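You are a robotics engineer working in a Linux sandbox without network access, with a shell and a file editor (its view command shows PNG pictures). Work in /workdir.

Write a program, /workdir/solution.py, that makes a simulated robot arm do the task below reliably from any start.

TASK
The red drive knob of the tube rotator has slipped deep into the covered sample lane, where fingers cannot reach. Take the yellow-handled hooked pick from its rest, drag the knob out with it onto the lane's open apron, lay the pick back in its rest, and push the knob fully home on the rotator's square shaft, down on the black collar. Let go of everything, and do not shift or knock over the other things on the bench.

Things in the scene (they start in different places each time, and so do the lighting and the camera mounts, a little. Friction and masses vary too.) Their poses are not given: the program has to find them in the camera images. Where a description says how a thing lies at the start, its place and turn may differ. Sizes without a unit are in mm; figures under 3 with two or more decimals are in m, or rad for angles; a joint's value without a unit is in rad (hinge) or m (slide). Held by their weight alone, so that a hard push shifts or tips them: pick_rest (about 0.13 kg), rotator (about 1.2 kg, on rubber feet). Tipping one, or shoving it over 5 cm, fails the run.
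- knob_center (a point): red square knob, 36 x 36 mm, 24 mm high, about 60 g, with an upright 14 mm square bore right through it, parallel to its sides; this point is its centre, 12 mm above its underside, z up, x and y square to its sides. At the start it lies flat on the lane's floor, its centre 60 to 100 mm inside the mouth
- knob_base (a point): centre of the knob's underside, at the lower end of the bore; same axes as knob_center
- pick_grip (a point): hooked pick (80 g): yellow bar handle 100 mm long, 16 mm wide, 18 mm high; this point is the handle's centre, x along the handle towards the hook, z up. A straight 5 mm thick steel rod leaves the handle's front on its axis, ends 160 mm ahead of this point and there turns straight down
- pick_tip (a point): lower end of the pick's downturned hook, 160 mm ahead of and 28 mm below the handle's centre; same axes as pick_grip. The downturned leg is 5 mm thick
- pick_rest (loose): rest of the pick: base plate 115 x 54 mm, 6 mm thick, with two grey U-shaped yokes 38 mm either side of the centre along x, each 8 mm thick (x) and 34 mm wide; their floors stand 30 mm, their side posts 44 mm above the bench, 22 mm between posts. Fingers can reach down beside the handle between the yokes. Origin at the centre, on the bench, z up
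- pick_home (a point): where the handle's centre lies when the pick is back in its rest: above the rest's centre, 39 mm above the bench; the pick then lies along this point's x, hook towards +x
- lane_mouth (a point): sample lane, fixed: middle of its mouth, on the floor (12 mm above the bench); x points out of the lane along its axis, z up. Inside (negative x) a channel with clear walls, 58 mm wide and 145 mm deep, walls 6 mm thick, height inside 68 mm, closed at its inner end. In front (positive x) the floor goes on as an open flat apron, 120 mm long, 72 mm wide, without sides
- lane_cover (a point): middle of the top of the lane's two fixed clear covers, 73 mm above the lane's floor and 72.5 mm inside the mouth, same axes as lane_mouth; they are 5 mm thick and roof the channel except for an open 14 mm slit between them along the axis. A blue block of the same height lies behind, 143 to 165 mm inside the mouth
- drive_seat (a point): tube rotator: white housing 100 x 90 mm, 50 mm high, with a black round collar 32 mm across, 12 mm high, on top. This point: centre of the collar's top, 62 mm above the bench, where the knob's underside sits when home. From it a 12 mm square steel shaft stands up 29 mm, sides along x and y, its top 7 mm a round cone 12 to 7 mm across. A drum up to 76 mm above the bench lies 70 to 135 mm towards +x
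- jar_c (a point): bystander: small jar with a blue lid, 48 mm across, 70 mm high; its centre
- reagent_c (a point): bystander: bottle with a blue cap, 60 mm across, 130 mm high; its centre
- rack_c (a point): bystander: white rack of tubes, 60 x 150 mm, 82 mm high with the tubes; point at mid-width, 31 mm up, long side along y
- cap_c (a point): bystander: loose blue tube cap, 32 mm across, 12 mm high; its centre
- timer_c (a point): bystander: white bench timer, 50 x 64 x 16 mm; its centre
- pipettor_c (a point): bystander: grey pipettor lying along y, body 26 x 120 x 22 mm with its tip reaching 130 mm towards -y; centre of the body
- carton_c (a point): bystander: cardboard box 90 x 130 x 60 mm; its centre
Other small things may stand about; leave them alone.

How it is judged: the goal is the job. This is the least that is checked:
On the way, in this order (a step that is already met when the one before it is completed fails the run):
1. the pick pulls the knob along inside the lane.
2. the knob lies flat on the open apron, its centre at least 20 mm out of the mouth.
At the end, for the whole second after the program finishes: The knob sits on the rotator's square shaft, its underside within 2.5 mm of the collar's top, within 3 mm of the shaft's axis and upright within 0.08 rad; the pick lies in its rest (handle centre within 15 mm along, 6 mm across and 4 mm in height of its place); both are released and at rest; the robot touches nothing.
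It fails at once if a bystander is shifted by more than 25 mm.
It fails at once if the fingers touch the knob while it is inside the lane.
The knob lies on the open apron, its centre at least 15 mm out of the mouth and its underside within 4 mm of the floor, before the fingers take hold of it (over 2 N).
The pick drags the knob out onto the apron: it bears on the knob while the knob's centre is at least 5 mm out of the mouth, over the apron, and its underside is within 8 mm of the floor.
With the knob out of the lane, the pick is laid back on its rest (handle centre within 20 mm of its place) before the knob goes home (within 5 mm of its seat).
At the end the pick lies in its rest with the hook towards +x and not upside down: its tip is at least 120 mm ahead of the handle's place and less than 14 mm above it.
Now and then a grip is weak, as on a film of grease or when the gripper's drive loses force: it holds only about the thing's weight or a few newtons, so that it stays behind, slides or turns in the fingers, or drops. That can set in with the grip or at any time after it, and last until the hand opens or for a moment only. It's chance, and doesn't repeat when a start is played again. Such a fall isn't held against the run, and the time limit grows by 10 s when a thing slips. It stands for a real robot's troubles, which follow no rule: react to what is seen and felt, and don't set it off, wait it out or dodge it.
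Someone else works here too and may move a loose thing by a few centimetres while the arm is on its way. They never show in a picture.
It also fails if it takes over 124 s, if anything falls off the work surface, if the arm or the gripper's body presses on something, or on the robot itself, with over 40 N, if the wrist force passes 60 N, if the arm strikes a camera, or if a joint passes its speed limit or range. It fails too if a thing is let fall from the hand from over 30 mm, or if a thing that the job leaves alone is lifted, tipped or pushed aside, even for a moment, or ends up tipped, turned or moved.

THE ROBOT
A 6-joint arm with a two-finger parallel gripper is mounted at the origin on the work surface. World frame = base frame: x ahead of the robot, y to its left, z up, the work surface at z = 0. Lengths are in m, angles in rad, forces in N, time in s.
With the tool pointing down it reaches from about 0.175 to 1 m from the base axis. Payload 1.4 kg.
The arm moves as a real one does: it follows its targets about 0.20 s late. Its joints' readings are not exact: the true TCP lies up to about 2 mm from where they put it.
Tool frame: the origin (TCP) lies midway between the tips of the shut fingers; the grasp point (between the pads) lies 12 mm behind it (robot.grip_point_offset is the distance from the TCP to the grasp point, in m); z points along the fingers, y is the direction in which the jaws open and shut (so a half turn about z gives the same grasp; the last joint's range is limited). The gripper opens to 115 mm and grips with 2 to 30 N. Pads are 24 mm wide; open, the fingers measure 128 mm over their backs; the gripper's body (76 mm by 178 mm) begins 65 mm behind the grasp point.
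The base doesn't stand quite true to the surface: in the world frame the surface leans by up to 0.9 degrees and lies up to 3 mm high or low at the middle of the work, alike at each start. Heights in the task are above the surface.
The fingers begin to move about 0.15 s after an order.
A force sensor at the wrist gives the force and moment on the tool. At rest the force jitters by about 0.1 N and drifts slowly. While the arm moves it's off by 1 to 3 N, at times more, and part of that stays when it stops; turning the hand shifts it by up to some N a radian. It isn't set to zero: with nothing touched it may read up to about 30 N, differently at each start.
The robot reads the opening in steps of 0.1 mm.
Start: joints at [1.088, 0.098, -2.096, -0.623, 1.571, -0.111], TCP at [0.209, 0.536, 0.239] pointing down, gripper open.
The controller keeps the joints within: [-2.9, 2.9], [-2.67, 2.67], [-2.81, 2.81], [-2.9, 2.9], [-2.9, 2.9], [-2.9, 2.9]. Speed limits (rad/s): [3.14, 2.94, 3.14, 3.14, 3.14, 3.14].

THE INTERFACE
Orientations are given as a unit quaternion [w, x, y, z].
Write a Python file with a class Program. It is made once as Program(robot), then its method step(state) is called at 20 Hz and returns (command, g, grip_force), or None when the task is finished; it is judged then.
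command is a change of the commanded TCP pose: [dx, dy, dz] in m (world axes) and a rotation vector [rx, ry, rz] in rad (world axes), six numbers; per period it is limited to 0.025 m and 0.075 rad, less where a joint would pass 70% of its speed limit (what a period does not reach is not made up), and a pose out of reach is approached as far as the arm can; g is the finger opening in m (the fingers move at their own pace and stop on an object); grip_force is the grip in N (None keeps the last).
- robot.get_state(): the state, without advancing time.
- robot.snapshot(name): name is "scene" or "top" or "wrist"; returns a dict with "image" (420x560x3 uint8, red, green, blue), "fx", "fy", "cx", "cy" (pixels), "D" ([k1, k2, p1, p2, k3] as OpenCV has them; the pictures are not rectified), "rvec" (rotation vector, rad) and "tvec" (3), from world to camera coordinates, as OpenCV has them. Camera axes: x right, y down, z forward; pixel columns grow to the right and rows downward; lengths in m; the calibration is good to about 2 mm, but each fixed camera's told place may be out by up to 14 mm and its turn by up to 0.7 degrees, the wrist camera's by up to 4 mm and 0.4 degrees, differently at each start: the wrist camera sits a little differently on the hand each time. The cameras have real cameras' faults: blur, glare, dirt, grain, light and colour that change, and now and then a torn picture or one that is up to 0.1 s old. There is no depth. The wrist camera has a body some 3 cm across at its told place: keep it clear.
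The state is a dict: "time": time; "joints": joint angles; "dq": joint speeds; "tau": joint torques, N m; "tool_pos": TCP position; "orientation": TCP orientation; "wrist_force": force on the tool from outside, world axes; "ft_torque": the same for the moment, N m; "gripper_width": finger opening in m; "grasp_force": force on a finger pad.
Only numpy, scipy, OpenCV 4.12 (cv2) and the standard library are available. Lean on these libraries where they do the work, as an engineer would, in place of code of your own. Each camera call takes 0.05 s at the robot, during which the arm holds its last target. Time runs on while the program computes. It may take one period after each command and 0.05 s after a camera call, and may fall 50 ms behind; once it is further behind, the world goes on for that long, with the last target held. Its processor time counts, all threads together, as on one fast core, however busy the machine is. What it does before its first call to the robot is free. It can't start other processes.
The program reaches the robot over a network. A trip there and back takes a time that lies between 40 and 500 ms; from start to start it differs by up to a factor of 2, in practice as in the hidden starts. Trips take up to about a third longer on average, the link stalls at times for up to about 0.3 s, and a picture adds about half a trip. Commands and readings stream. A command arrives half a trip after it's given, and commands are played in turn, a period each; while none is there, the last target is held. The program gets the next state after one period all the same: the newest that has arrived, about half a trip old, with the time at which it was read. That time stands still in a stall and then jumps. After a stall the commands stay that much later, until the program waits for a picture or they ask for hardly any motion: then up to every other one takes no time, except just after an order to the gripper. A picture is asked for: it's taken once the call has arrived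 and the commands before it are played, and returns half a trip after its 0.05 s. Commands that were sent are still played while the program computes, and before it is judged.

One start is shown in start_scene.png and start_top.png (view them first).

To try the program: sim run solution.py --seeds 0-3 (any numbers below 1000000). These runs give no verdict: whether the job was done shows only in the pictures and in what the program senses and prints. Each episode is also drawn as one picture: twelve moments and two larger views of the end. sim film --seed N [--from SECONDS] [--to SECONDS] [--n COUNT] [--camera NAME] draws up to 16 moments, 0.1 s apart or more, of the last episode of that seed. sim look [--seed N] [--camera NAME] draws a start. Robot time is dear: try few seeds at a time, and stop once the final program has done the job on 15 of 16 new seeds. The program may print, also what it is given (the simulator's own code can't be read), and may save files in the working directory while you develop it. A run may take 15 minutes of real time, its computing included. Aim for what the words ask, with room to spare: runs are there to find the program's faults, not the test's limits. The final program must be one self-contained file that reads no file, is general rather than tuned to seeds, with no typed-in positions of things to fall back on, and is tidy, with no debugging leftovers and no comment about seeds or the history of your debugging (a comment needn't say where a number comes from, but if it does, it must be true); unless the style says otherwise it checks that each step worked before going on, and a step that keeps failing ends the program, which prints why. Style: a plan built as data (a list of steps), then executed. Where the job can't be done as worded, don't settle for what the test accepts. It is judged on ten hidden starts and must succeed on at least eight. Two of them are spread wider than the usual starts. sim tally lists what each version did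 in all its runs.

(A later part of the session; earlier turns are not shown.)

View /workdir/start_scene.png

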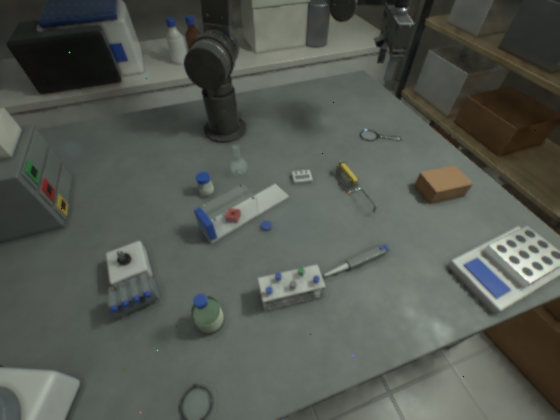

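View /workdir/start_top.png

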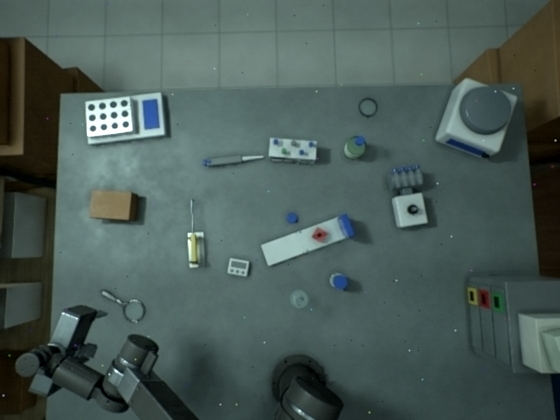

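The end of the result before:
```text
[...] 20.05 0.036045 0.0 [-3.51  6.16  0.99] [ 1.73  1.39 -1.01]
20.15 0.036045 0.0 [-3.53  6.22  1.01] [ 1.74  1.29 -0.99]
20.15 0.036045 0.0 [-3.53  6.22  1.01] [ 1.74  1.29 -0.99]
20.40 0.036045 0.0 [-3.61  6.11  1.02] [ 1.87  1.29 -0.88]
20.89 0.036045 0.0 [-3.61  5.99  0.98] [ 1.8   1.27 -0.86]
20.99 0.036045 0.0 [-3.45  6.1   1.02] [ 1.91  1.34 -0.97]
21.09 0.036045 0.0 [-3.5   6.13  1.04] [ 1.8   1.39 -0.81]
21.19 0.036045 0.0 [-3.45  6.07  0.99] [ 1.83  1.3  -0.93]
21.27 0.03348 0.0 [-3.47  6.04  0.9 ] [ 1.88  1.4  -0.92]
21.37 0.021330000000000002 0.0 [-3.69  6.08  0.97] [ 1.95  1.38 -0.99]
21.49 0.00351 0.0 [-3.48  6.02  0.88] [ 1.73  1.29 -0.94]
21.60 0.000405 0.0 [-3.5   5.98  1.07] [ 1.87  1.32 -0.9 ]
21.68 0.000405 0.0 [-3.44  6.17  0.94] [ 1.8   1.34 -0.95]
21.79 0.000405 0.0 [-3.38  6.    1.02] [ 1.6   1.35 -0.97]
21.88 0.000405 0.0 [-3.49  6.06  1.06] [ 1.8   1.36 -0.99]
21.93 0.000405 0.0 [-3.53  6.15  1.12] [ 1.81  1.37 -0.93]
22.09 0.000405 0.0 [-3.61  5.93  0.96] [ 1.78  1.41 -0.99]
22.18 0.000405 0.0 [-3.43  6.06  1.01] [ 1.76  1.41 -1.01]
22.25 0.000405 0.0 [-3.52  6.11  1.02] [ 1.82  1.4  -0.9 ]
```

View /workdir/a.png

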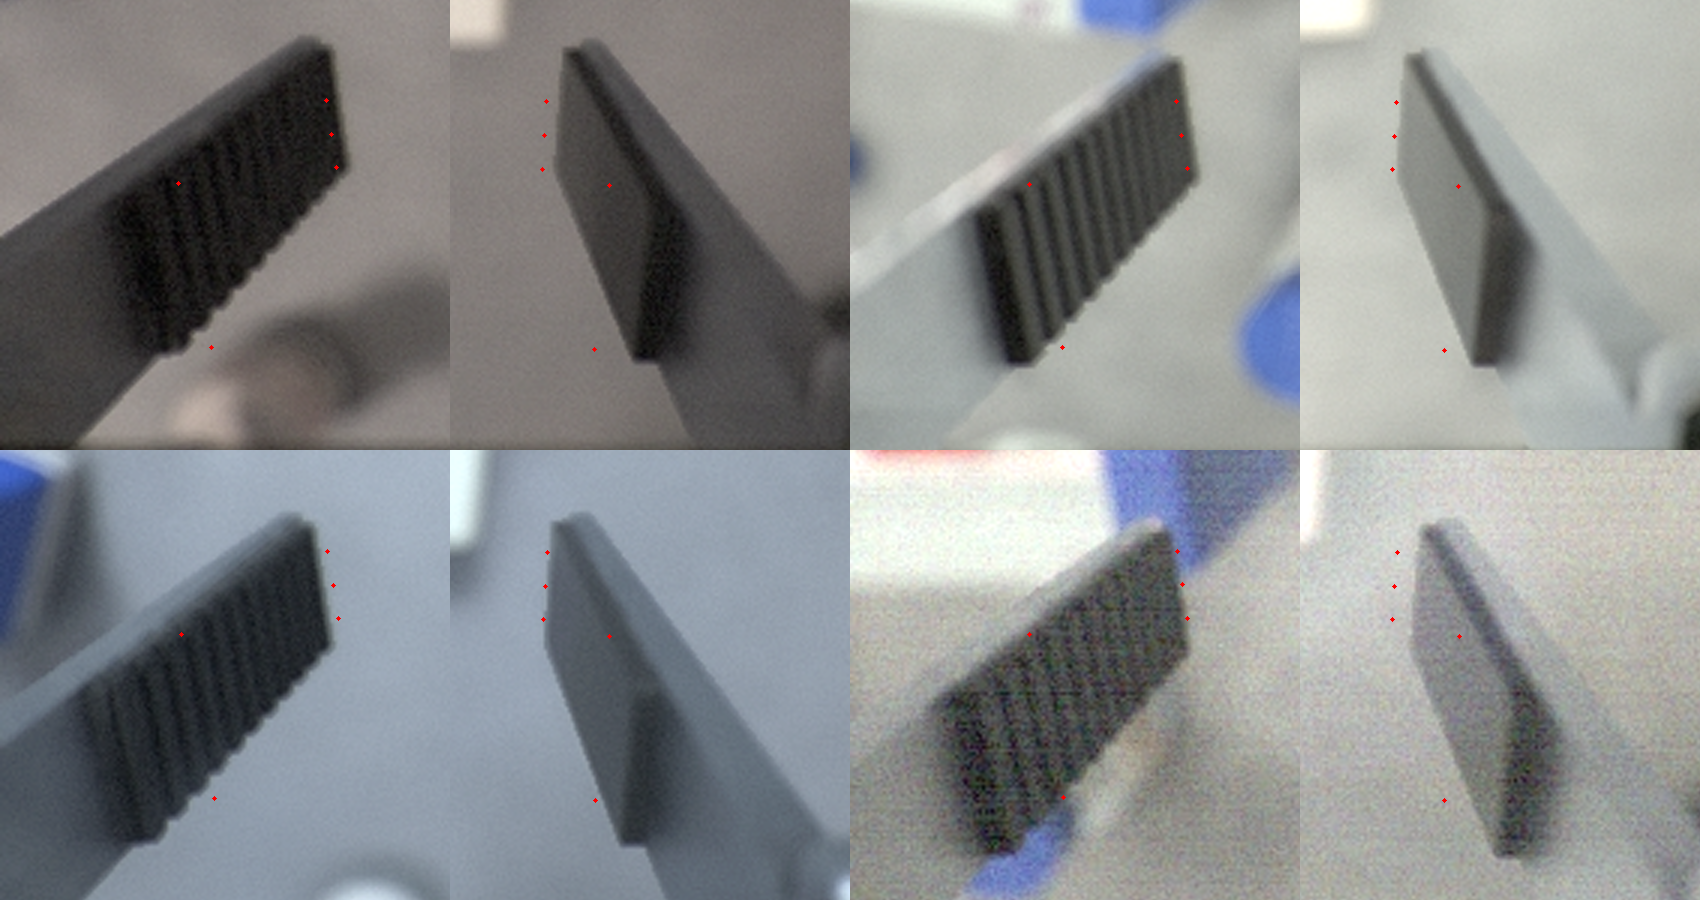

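```bash
cd /workdir; cat > src/c_fit.py <<'E'


# ---------------------------------------------------------------- exact poses from the wrist camera

def box_corners(box):
    return np.array([(x, y, z) for x in box[0:2] for y in box[2:4] for z in box[4:6]]) * MM


def box_outline(box, eye):
    """Edges of a box (x0, x1, y0, y1, z0, z1 in mm) on its outline as seen from eye: (start, end, inside)."""
    limits = np.reshape(box, (3, 2)) * MM
    faces_eye = np.stack([eye < limits[:, 0], eye > limits[:, 1]], 1)
    edges = []
    for along, a, b in ((0, 1, 2), (1, 0, 2), (2, 0, 1)):
        for i, j in np.ndindex(2, 2):
            if faces_eye[a, i] != faces_eye[b, j]:
                ends = np.empty((2, 3))
                ends[:, along], ends[:, a], ends[:, b] = limits[along], limits[a, i], limits[b, j]
                edges.append((*ends, limits.mean(1)))
    return edges


def edge(start, end, inside):
    return tuple(np.array([start, end, inside]) * MM)


KNOB_BOX = (-18, 18, -18, 18, 0, 24)
HANDLE_BOX = (-50, 50, -8, 8, -9, 9)
PICK_BOXES = (HANDLE_BOX, (50, 163, -3, 3, -3, 3), (157, 163, -3, 3, -28, 0))
PLATE_BOX = (-57.5, 57.5, -27, 27, 0, 6)
FLOOR_BOX = (-143, 120, -36, 36, -12, 0)
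HOUSING_BOX = (-50, 50, -45, 45, -62, -12)


# An outline gives, for an eye in the thing's frame, the edges to look for in each layer of the picture.

def knob_outline(eye):
    return {"red": box_outline(KNOB_BOX, eye)}


def pick_outline(eye):
    """The handle without its rear end, where a black band runs round it."""
    return {"yellow": [e for e in box_outline((-38,) + HANDLE_BOX[1:], eye) if max(e[0][0], e[1][0]) > 0]}


def rest_outline(eye):
    return {"grey": box_outline(PLATE_BOX, UP)}


def lane_outline(eye):
    floor = [edge((120, -36, 0), (120, 36, 0), (0, 0, 0))]
    block = [edge((-165, -36, 73), (-165, 36, 73), (-154, 0, 73))]
    for y in (-36, 36):
        floor += [edge((x0, y, 0), (x1, y, 0), (0, 0, 0)) for x0, x1 in ((-130, 0), (10, 65), (65, 120))]
        block.append(edge((-165, y, 73), (-143, y, 73), (-154, 0, 73)))
    return {"white": floor, "blue": block}


def rotator_outline(eye):
    """The housing's top, and the half of the collar's rim that is far from the eye."""
    angles = np.arctan2(-eye[1], -eye[0]) + np.radians(np.arange(-90, 91, 15))
    rim = [(16 * np.cos(a), 16 * np.sin(a), 0) for a in angles]
    return {"white": box_outline(HOUSING_BOX, UP),
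            "black": [edge(rim[i], rim[i + 1], (0, 0, 0)) for i in (0, 2, 9, 11)]}


def finger_outline(width):
    y = width / 2 / MM
    return lambda eye: {"black": [edge((-7, s * y, 0), (7, s * y, 0), (0, s * y, -20)) for s in (-1, 1)]}


class WristPicture(Picture):
    """A wrist picture split into colour layers, with a mask of what the hand and its load hide."""

    WEAKEST_EDGE = {"red": 0.012, "yellow": 0.015, "blue": 0.015, "white": 0.008, "black": 0.015, "grey": 0.006}

    def __init__(self, shot, mount, width, load=()):
        super().__init__(shot)
        self.tool = self.camera @ inv(mount)
        self.width = width
        r, g, b = cv2.split(cv2.log(cv2.GaussianBlur(self.image + np.float32(15), (0, 0), 1.2)))
        grey = (r + g + b) / 3
        self.layers = {"red": r - g, "yellow": g - b, "blue": b - r, "white": r, "black": -grey, "grey": grey}
        y = width / 2 / MM
        hand = [box_corners((-38, 38, -89, 89, -100, -77))]
        for s in (-1, 1):
            hand.append(np.vstack([box_corners((-11, 11, s * y, s * (y + 6), 0, 0)),
                                   box_corners((-16, 16, s * y, s * (y + 10), -77, -77))]))
            hand.append(box_corners((-30, 30, s * (y + 4), s * (y + 45), -77, -68)))
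        self.hand_mask = self.cover(hand, 7)
        self.mask = self.hand_mask | self.cover(load, 11)

    def cover(self, bodies, margin):
        mask = np.zeros(self.image.shape[:2], np.uint8)
        for corners in bodies:
            cv2.fillConvexPoly(mask, cv2.convexHull(np.int32(self.project(apply(self.tool, corners)))), 1)
        return cv2.dilate(mask, np.ones((2 * margin + 1,) * 2, np.uint8))

    def sample(self, layer, pixels):
        return cv2.remap(self.layers[layer], np.float32(pixels), None, cv2.INTER_LINEAR,
                         borderMode=cv2.BORDER_REPLICATE)

    @staticmethod
    def hidden(mask, pixels):
        return cv2.remap(mask, np.float32(pixels), None, cv2.INTER_NEAREST, borderValue=1) > 0

    def find_top(self, camera, layer, guess, box, reach, turn):
        """Search the plane of a box's top, within reach and turn of the guessed pose, for its rectangle."""
        cell = 1.5 * MM
        centre = np.array([box[0] + box[1], box[2] + box[3], 2 * box[5]]) * MM / 2
        a, b = (int(round((box[i + 1] - box[i]) * MM / 2 / cell)) for i in (0, 2))
        n = int(reach / cell)
        xs, ys = np.arange(-n - a, n + a + 1) * cell, np.arange(-n - b, n + b + 1) * cell
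        grid = np.stack(np.broadcast_arrays(xs[None], ys[:, None], 0), -1) + centre
        best = (-np.inf, None)
        for yaw in np.linspace(-turn, turn, 2 * int(turn * a / 1.5) + 3):
            turned = guess @ flat(0, 0, 0, yaw)
            pixels = self.project(grid, inv(turned) @ camera)
            plan, seen = self.sample(layer, pixels), ~self.hidden(self.mask, pixels)
            slopes = [seen * s / (np.abs(s) + 4 * self.WEAKEST_EDGE[layer]) for s in np.gradient(plan)]
            gy, gx = cv2.blur(slopes[0], (2 * a - 1, 1)), cv2.blur(slopes[1], (1, 2 * b - 1))
            m = 2 * n + 1
            sides = np.array([gx[b:b + m, :m], -gx[b:b + m, -m:], gy[:m, a:a + m], -gy[-m:, a:a + m]])
            evidence = np.sqrt(np.abs(sides) if layer == "grey" else np.maximum(sides, 0)).mean(0)
            _, score, _, (i, j) = cv2.minMaxLoc(evidence)
            if score > best[0]:
                best = (score, turned @ flat((i - n) * cell, (j - n) * cell, 0))
        return best[1], best[0]

    def find_edges(self, camera, outline, reach, mask):
        """Look across each edge of the outline, seen from camera (in the thing's frame), for the picture's edge.

        Returns rows of (point on the thing, pixel found, normal, weight) and the number of points in view.
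        """
        rows, in_view = [np.empty((0, 8))], 0
        steps = np.arange(-reach - 1, reach + 2)
        for layer, edges in outline(camera[:3, 3]).items():
            for start, end, inside in edges:
                p0, p1, inner = self.project([start, end, inside], camera)
                length = np.linalg.norm(p1 - p0)
                if length < 3:
                    continue
                tangent = (p1 - p0) / length
                normal = np.array([tangent[1], -tangent[0]])
                normal *= np.sign(normal @ (p0 - inner))
                count = int(np.clip(length / 5, 2, 16))
                trim = min(6 / length, 0.3)
                points = start + np.linspace(trim, 1 - trim, count)[:, None] * (end - start)
                pixels = self.project(points, camera)
                across = pixels[:, None] + steps[:, None] * normal
                profile = sum(self.sample(layer, across + t * tangent) for t in (-2, 0, 2)) / 3
                fall = -np.gradient(profile, axis=1)
                fall = np.abs(fall) if layer == "grey" else fall
                peaks = (fall[:, 1:-1] >= fall[:, :-2]) & (fall[:, 1:-1] > fall[:, 2:])
                merit = peaks * np.sqrt(np.maximum(fall[:, 1:-1], 0)) * np.exp(-0.5 * (steps[1:-1] / reach) ** 2)
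                k = merit.argmax(1) + 1
                before, peak, after = (fall[np.arange(count), k + d] for d in (-1, 0, 1))
                offset = steps[k] + 0.5 * (after - before) / np.maximum(2 * peak - before - after, 1e-9)
                visible = ~self.hidden(mask, pixels[:, None] + np.array([[-3], [3]]) * normal).any(1)
                found = visible & (merit.max(1) > 0) & (peak > self.WEAKEST_EDGE[layer])
                weight = np.full(count, min(length / 30, 1) / count)
                in_view += visible.sum()
                rows.append(np.c_[points, pixels + offset[:, None] * normal, np.tile(normal, (count, 1)), weight][found])
        return np.vstack(rows), in_view


class Scene:
    """One Gaussian belief about the camera's mount, the bench's lean and the poses of the things.

    A pose is (x, y, z, yaw, pitch, roll), in the bench's frame or, for "held", in the tool's.
    "arm" is the error of the arm's reading in one picture, "bloom" the pixels that blur adds to one outline.
    """

    SIZES = {"mount": 6, "bench": 3, "arm": 6, "bloom": 1,
             "lane": 6, "knob": 6, "pick": 6, "rest": 6, "rotator": 6, "held": 6}
    EDGE_NOISE = 0.5
    LYING = (0.02, 0.02, 0.0003, 0.2, 0.002, 0.002)

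    def __init__(self):
        ends = np.cumsum(list(self.SIZES.values()))
        self.index = {name: np.arange(end - size, end) for (name, size), end in zip(self.SIZES.items(), ends)}
        self.mean, self.covariance = np.zeros(ends[-1]), np.eye(ends[-1])
        self.reset("mount", 0, [0.0025] * 3 + [0.004] * 3)
        self.reset("bench", 0, [0.003, 0.01, 0.01])

    def reset(self, name, mean, sigma):
        i = self.index[name]
        self.mean[i] = mean
        self.covariance[i, :] = self.covariance[:, i] = 0
        self.covariance[i, i] = np.square(sigma)

    def place(self, name, T, sigma=LYING):
        self.reset(name, np.r_[T[:3, 3], Rotation.from_matrix(T[:3, :3]).as_euler("ZYX")], sigma)

    def pose(self, name, mean=None):
        x, y, z, yaw, pitch, roll = (self.mean if mean is None else mean)[self.index[name]]
        return flat(x, y, z, yaw) @ pose(rotvec=(0, pitch, 0)) @ pose(rotvec=(roll, 0, 0))

    def bench(self, mean=None):
        """The bench's frame in the world; its height is counted half a metre ahead of the base."""
        z, rx, ry = (self.mean if mean is None else mean)[self.index["bench"]]
        return pose((0, 0, z + 0.5 * ry), (rx, ry, 0))

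    def camera(self, picture, name=None, mean=None):
        """The camera's pose in the frame of the named thing, or of the bench."""
        mean = self.mean if mean is None else mean
        camera = picture.camera @ pose(*mean[self.index["mount"]].reshape(2, 3))
        if name in ("fingers", "held"):
            camera = inv(picture.tool) @ camera
        else:
            camera = inv(self.bench(mean)) @ camera @ pose(*mean[self.index["arm"]].reshape(2, 3))
        return inv(self.pose(name, mean)) @ camera if name in self.index else camera

    def new_picture(self):
        self.reset("arm", 0, [0.0004] * 3 + [0.001] * 3)

    def fit(self, picture, name, outline, reaches=(7, 4, 3), share=0.6, bloom=1.0):
        """Iterated Kalman update with the outline's edges, kept only if enough of them agree."""
        self.reset("bloom", 0, bloom)
        parts = {"fingers": ["mount"], "held": ["mount", "held"]}.get(name, ["mount", "bench", "arm", name])
        mask = {"fingers": np.zeros_like(picture.mask), "held": picture.hand_mask}.get(name, picture.mask)
        free = np.concatenate([self.index[p] for p in parts + ["bloom"]])
        prior, mean = inv(self.covariance), self.mean.copy()
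        nudges = 1e-6 * np.eye(len(mean))

        def misfit(x, rows):
            pixels = picture.project(rows[:, :3], self.camera(picture, name, x))
            return ((pixels - rows[:, 3:5]) * rows[:, 5:7]).sum(1) + x[self.index["bloom"]]

        for reach in reaches:
            rows, in_view = picture.find_edges(self.camera(picture, name, mean), outline, reach, mask)
            if len(rows) < 6:
                return False
            error = misfit(mean, rows)
            J = np.zeros((len(rows), len(mean)))
            for i in free:
                J[:, i] = (misfit(mean + nudges[i], rows) - error) / 1e-6
            left = error
            for scale in (reach, reach / 2, 1.5, 1, 1):
                weight = rows[:, 7] / self.EDGE_NOISE ** 2 / (1 + (left / scale) ** 2)
                information = prior + (J.T * weight) @ J
                change = np.linalg.solve(information, prior @ (self.mean - mean) - J.T @ (weight * error))
                left = error + J @ change
            mean += change
        self.debug = (name, rows, left, in_view, mean.copy())  #D
        if np.sum(np.abs(left) < 1.5) < share * in_view or abs(mean[self.index["bloom"]][0]) > 3:
            return False
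        self.mean, self.covariance = mean, inv(information)
        return True
E
cat > v4.py <<'E'
exec(''.join(open('src/%s.py'%n).read() for n in('a_base','b_top','c_fit')))
import pickle,glob,time,sys
np.set_printoptions(precision=1,suppress=True,linewidth=200)
def tool(st):
    T=np.eye(4);T[:3,:3]=Rotation.from_quat(st['orientation'],scalar_first=True).as_matrix();T[:3,3]=st['tool_pos'];return T
M={'lane':('white',FLOOR_BOX,lane_outline,.012,.15),'knob':('red',KNOB_BOX,knob_outline,.012,.8),'pick':('yellow',(-41,)+HANDLE_BOX[1:],pick_outline,.039,.2),'rest':('grey',PLATE_BOX,rest_outline,0,.2),'rotator':('white',HOUSING_BOX,rotator_outline,.062,.15)}
for k,f in enumerate(sorted(glob.glob('d/x1_*'))):
    S,log=pickle.load(open(f,'rb'));mount=inv(tool(S[2][2]))@Picture(S[2][1]).camera
    m=BenchMap(Picture(S[0][1]));G={'lane':m.find(LANE_PLAN,.012)[0],'pick':m.find(HANDLE_PLAN,.044,np.pi,(.2,.8,0,.6))[0],'knob':m.find(KNOB_PLAN,.03,1.57)[0],'rotator':m.find(ROTATOR_PLAN,.05,np.pi)[0]};G['rest']=G['pick']
    sc=Scene();seen=set();ims=[];print(f)
    for n,sh,st in S[3:9]:
        P=WristPicture(sh,mount,st['gripper_width']);sc.new_picture();im=P.image.copy();im[P.mask>0,2]+=40
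        for o in {'p':['pick','rest'],'r':['rotator'],'l':['lane','knob']}[n[0]]+(['fingers'] if n=='lane1' else []):
            t=time.time();s=0
            if o=='fingers': ok=sc.fit(P,o,finger_outline(P.width),(12,4,3),bloom=.3)
            else:
              la,box,ol,z,turn=M[o]
              if o not in seen:
                T,s=P.find_top(sc.camera(P),la,at_height(G[o],z),box,.04,turn);sc.place(o,T);seen.add(o)
              ok=sc.fit(P,o,ol)
            _,rows,left,nv,mean=sc.debug
            print(n,o,ok,'%.2f'%s,'%d/%d rms %.2f'%((abs(left)<1.5).sum(),nv,np.median(abs(left))),mean[:9]*1e3,mean[15].round(1),mean[sc.index.get(o,[0])][:4]*1e3,'%.2f'%(time.time()-t))
            for r,l in zip(rows,left): cv2.circle(im,tuple(np.round(r[3:5]).astype(int)),1,(0,255,0) if abs(l)<1.5 else (255,0,255),-1)
        ims.append(im)
    cv2.imwrite('a%d.png'%k,np.vstack([np.hstack(ims[i:i+3]) for i in (0,3)])[...,::-1])
E
python3 v4.py
```

View /workdir/a3.png

```text
d/x1_1387.pkl
pick0 pick True 0.80 30/36 rms 0.34 [-0.  -0.  -0.1  0.  -0.  -0.  -0.1 -0.6 -0.1] -0.4 [ 383.5  434.9   39.  -236.3] 0.02
pick0 rest True 0.80 52/55 rms 0.34 [-0.  -0.1  0.1  0.3 -0.1 -0.   0.1  0.4  1.5] -0.2 [ 386.6  437.9    0.  -238.8] 0.02
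pick1 pick False 0.00 17/37 rms 0.77 [-0.  -0.  -0.   0.7 -0.3 -0.  -0.  -0.1  1.5] -0.7 [ 383.9  434.9   39.  -236.5] 0.01
pick1 rest True 0.00 47/48 rms 0.31 [-0.  -0.1  0.2 -0.1  1.7 -0.   0.2  0.8  0.8] 0.3 [ 386.1  436.8    0.  -243.8] 0.01
rot0 rotator True 0.87 59/72 rms 0.23 [-0.   0.1 -0.6 -0.4  1.8  0.  -0.9  6.1 -0.3] -0.8 [ 541.7 -474.    62.  -270. ] 0.02
rot1 rotator True 0.00 48/72 rms 0.41 [-1.7  3.9  0.3 -2.7  0.8 -0.1 -1.1  7.8  0.4] 0.0 [ 537.3 -470.8   62.  -267.4] 0.01
lane0 lane True 0.85 111/111 rms 0.24 [-1.7  3.6  0.2 -3.6  0.9 -0.1 -1.2  9.  -4.8] 0.7 [ 612.3  -44.3   12.  1514.7] 0.03
lane0 knob True 0.80 32/35 rms 0.40 [-1.8  3.6  0.2 -3.5  1.1  0.  -1.2  9.2 -4.6] -1.2 [ 606.3 -145.    12.  -445.6] 0.02
lane1 lane True 0.00 46/51 rms 0.67 [-1.7  4.   0.3 -3.4 -0.6 -0.4 -1.2  9.  -3.2] 0.5 [ 611.6  -43.9   12.  1515.3] 0.02
lane1 knob True 0.00 37/41 rms 0.61 [-1.8  3.5  0.2 -2.7 -1.8 -0.9 -1.1  9.2 -2.7] -0.2 [ 607.2 -143.3   12.1 -465.3] 0.01
lane1 fingers True 0.00 10/10 rms 0.07 [-1.8  3.1  2.  -2.6 -1.7 -0.9 -2.7  9.2 -2.3] -0.1 [-1.8] 0.00
d/x1_2121.pkl
pick0 pick True 0.80 32/36 rms 0.50 [-0.   0.  -0.2 -0.  -0.   0.  -0.2 -0.9 -0.2] -0.7 [457.9 323.   39.  -70.2] 0.02
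pick0 rest True 0.86 52/55 rms 0.26 [ 0.   0.2 -0.7 -0.3 -0.1 -0.  -1.  -4.2 -2. ] 0.6 [459.1 322.8  -0.  -69. ] 0.02
pick1 pick True 0.00 31/37 rms 0.62 [-0.   0.2 -0.7  0.4  0.4 -0.  -1.1 -4.3 -2.3] -0.6 [458.2 322.5  39.  -65.4] 0.01
pick1 rest True 0.00 62/62 rms 0.33 [-0.   0.  -0.2 -0.5  0.3 -0.  -0.3 -1.4 -0.3] 0.3 [459.2 322.6  -0.  -68.5] 0.01
rot0 rotator True 0.83 63/72 rms 0.32 [ 0.   0.3 -1.2 -0.6  0.5  0.1 -1.8  5.7  0.2] -1.5 [ 523.1 -273.1   62.    69.9] 0.02
rot1 rotator True 0.00 60/72 rms 0.48 [-0.7  2.4 -0.8 -1.7  0.3  0.1 -2.1  7.6 -0. ] -0.4 [ 520.3 -272.3   62.    71.4] 0.02
lane0 lane True 0.81 118/124 rms 0.32 [-0.9  1.9 -1.3 -2.7  1.3  0.4 -2.5 11.3 -7.3] 1.0 [ 551.7   31.5   12.  1400.2] 0.03
lane0 knob True 0.78 29/36 rms 0.27 [-1.   1.9 -1.3 -2.6  1.4  0.5 -2.6 11.5 -7. ] -2.2 [ 537.1  -45.    12.  -376.6] 0.02
lane1 lane True 0.00 49/52 rms 0.80 [-1.1  2.4 -1.4 -1.6  0.6  0.4 -2.8 12.7 -7.8] 0.2 [ 551.2   31.9   11.9 1399.8] 0.02
lane1 knob True 0.00 30/39 rms 0.69 [-1.6  1.8 -1.6 -0.4  0.4  0.4 -2.9 15.4 -7.4] -1.2 [ 538.7  -43.5   12.2 -370.3] 0.01
lane1 fingers False 0.00 30/39 rms 0.69 [-1.6  1.8 -1.6 -0.4  0.4  0.4 -2.9 15.4 -7.4] -1.2 [-1.6] 0.00
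d/x1_593.pkl
pick0 pick True 0.82 31/36 rms 0.61 [-0.  -0.   0.1  0.  -0.   0.   0.1  0.4  0. ] 0.2 [ 419.   424.5   39.  -191.1] 0.02
pick0 rest True 0.85 48/55 rms 0.28 [-0.  -0.2  0.7  0.4 -0.1 -0.   1.1  4.9  2.7] -0.2 [ 422.8  424.5    0.  -207. ] 0.02
pick1 pick True 0.00 31/37 rms 0.81 [-0.  -0.2  0.8  0.9 -0.4 -0.   1.2  5.1  2.6] -0.1 [ 419.9  424.7   39.  -196.4] 0.01
pick1 rest True 0.00 45/63 rms 0.58 [-0.  -0.2  0.8  1.4 -0.3 -0.   1.2  5.3  4.8] -0.9 [ 423.4  424.4    0.  -208.3] 0.01
rot0 rotator True 0.87 61/72 rms 0.37 [-0.  -0.1  0.5  1.6 -0.2 -0.   0.7  6.5  7.2] -0.7 [ 605.4 -312.5   62.   288.2] 0.02
rot1 rotator True 0.00 43/63 rms 0.81 [ 0.3  1.4  0.9  1.1 -0.  -0.   0.7  6.9  7.2] -0.1 [ 603.8 -313.5   62.   296.9] 0.02
lane0 lane True 0.83 106/111 rms 0.33 [ 0.4  1.2 -0.1  0.8 -0.4 -0.2 -0.6  7.3  1.1] 1.0 [ 459.2   84.6   11.9 1487.7] 0.03
lane0 knob True 0.81 34/34 rms 0.27 [ 0.4  1.2 -0.1  0.8 -0.4 -0.2 -0.6  7.5  0.7] -0.8 [ 446.5   -5.    12.  -865.8] 0.02
lane1 lane True 0.00 35/53 rms 0.69 [-0.3  2.2 -0.1  3.2  0.6  0.5 -1.  10.  -7.4] 0.4 [ 458.7   84.8   11.9 1485.6] 0.02
lane1 knob True 0.00 34/40 rms 0.50 [-0.5  1.7 -0.3  3.9  0.4  0.4 -1.1 10.4 -5.4] -0.7 [ 447.3   -4.    12.1 -868. ] 0.01
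lane1 fingers True 0.00 10/10 rms 0.13 [-0.   0.9  3.3  4.1 -0.5 -0.  -4.5 10.2 -6.2] -0.1 [-0.] 0.00
d/x1_869.pkl
pick0 pick True 0.74 33/36 rms 0.47 [ 0.  -0.  -0.   0.   0.  -0.  -0.1 -0.2 -0.1] -0.2 [431.5 407.3  39.  198.3] 0.02
pick0 rest True 0.81 50/55 rms 0.37 [ 0.  -0.2  0.6  0.4  0.  -0.   0.9  3.9  2.1] 0.2 [437.4 408.6   0.  191.5] 0.02
pick1 pick True 0.00 38/38 rms 0.48 [ 0.  -0.2  0.7  2.1  0.6 -0.   1.   4.2  3.5] -0.4 [433.1 407.7  39.  197.3] 0.01
pick1 rest True 0.00 54/63 rms 0.55 [ 0.  -0.2  0.9  1.7  0.6  0.   1.4  5.1  7.5] -0.3 [438.  408.5   0.  187.2] 0.01
rot0 rotator True 0.81 69/72 rms 0.52 [ 0.   0.  -0.2  1.   0.8  0.1 -0.3 13.5  3.6] -0.6 [ 502.4 -376.5   62.   -50.3] 0.02
rot1 rotator True 0.00 40/53 rms 0.75 [-1.   1.   0.1  0.4  0.2  0.  -0.3 13.6  3.9] 0.3 [ 501.1 -375.3   62.   -48.7] 0.01
lane0 lane True 0.78 112/118 rms 0.56 [ -1.2   0.6   0.8  -1.5   0.9   0.3   0.9  15.5 -10.2] 1.0 [ 495.1  -85.    12.  1572.9] 0.03
lane0 knob True 0.74 26/35 rms 0.40 [-1.2  0.5  0.8 -1.4  1.1  0.4  0.9 15.9 -9.9] -1.5 [ 493.  -146.6   12.    53. ] 0.02
lane1 lane True 0.00 37/52 rms 0.76 [-1.4  1.   0.8 -0.9  0.4  0.4  0.8 16.1 -8.7] 0.1 [ 494.3  -84.7   12.  1571.9] 0.02
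lane1 knob True 0.00 35/43 rms 0.51 [-2.1  0.4  0.7  0.2 -0.   0.4  0.8 17.6 -8.8] -1.1 [ 493.8 -144.5   12.1   57.3] 0.01
lane1 fingers False 0.00 35/43 rms 0.51 [-2.1  0.4  0.7  0.2 -0.   0.4  0.8 17.6 -8.8] -1.1 [-2.1] 0.00
```

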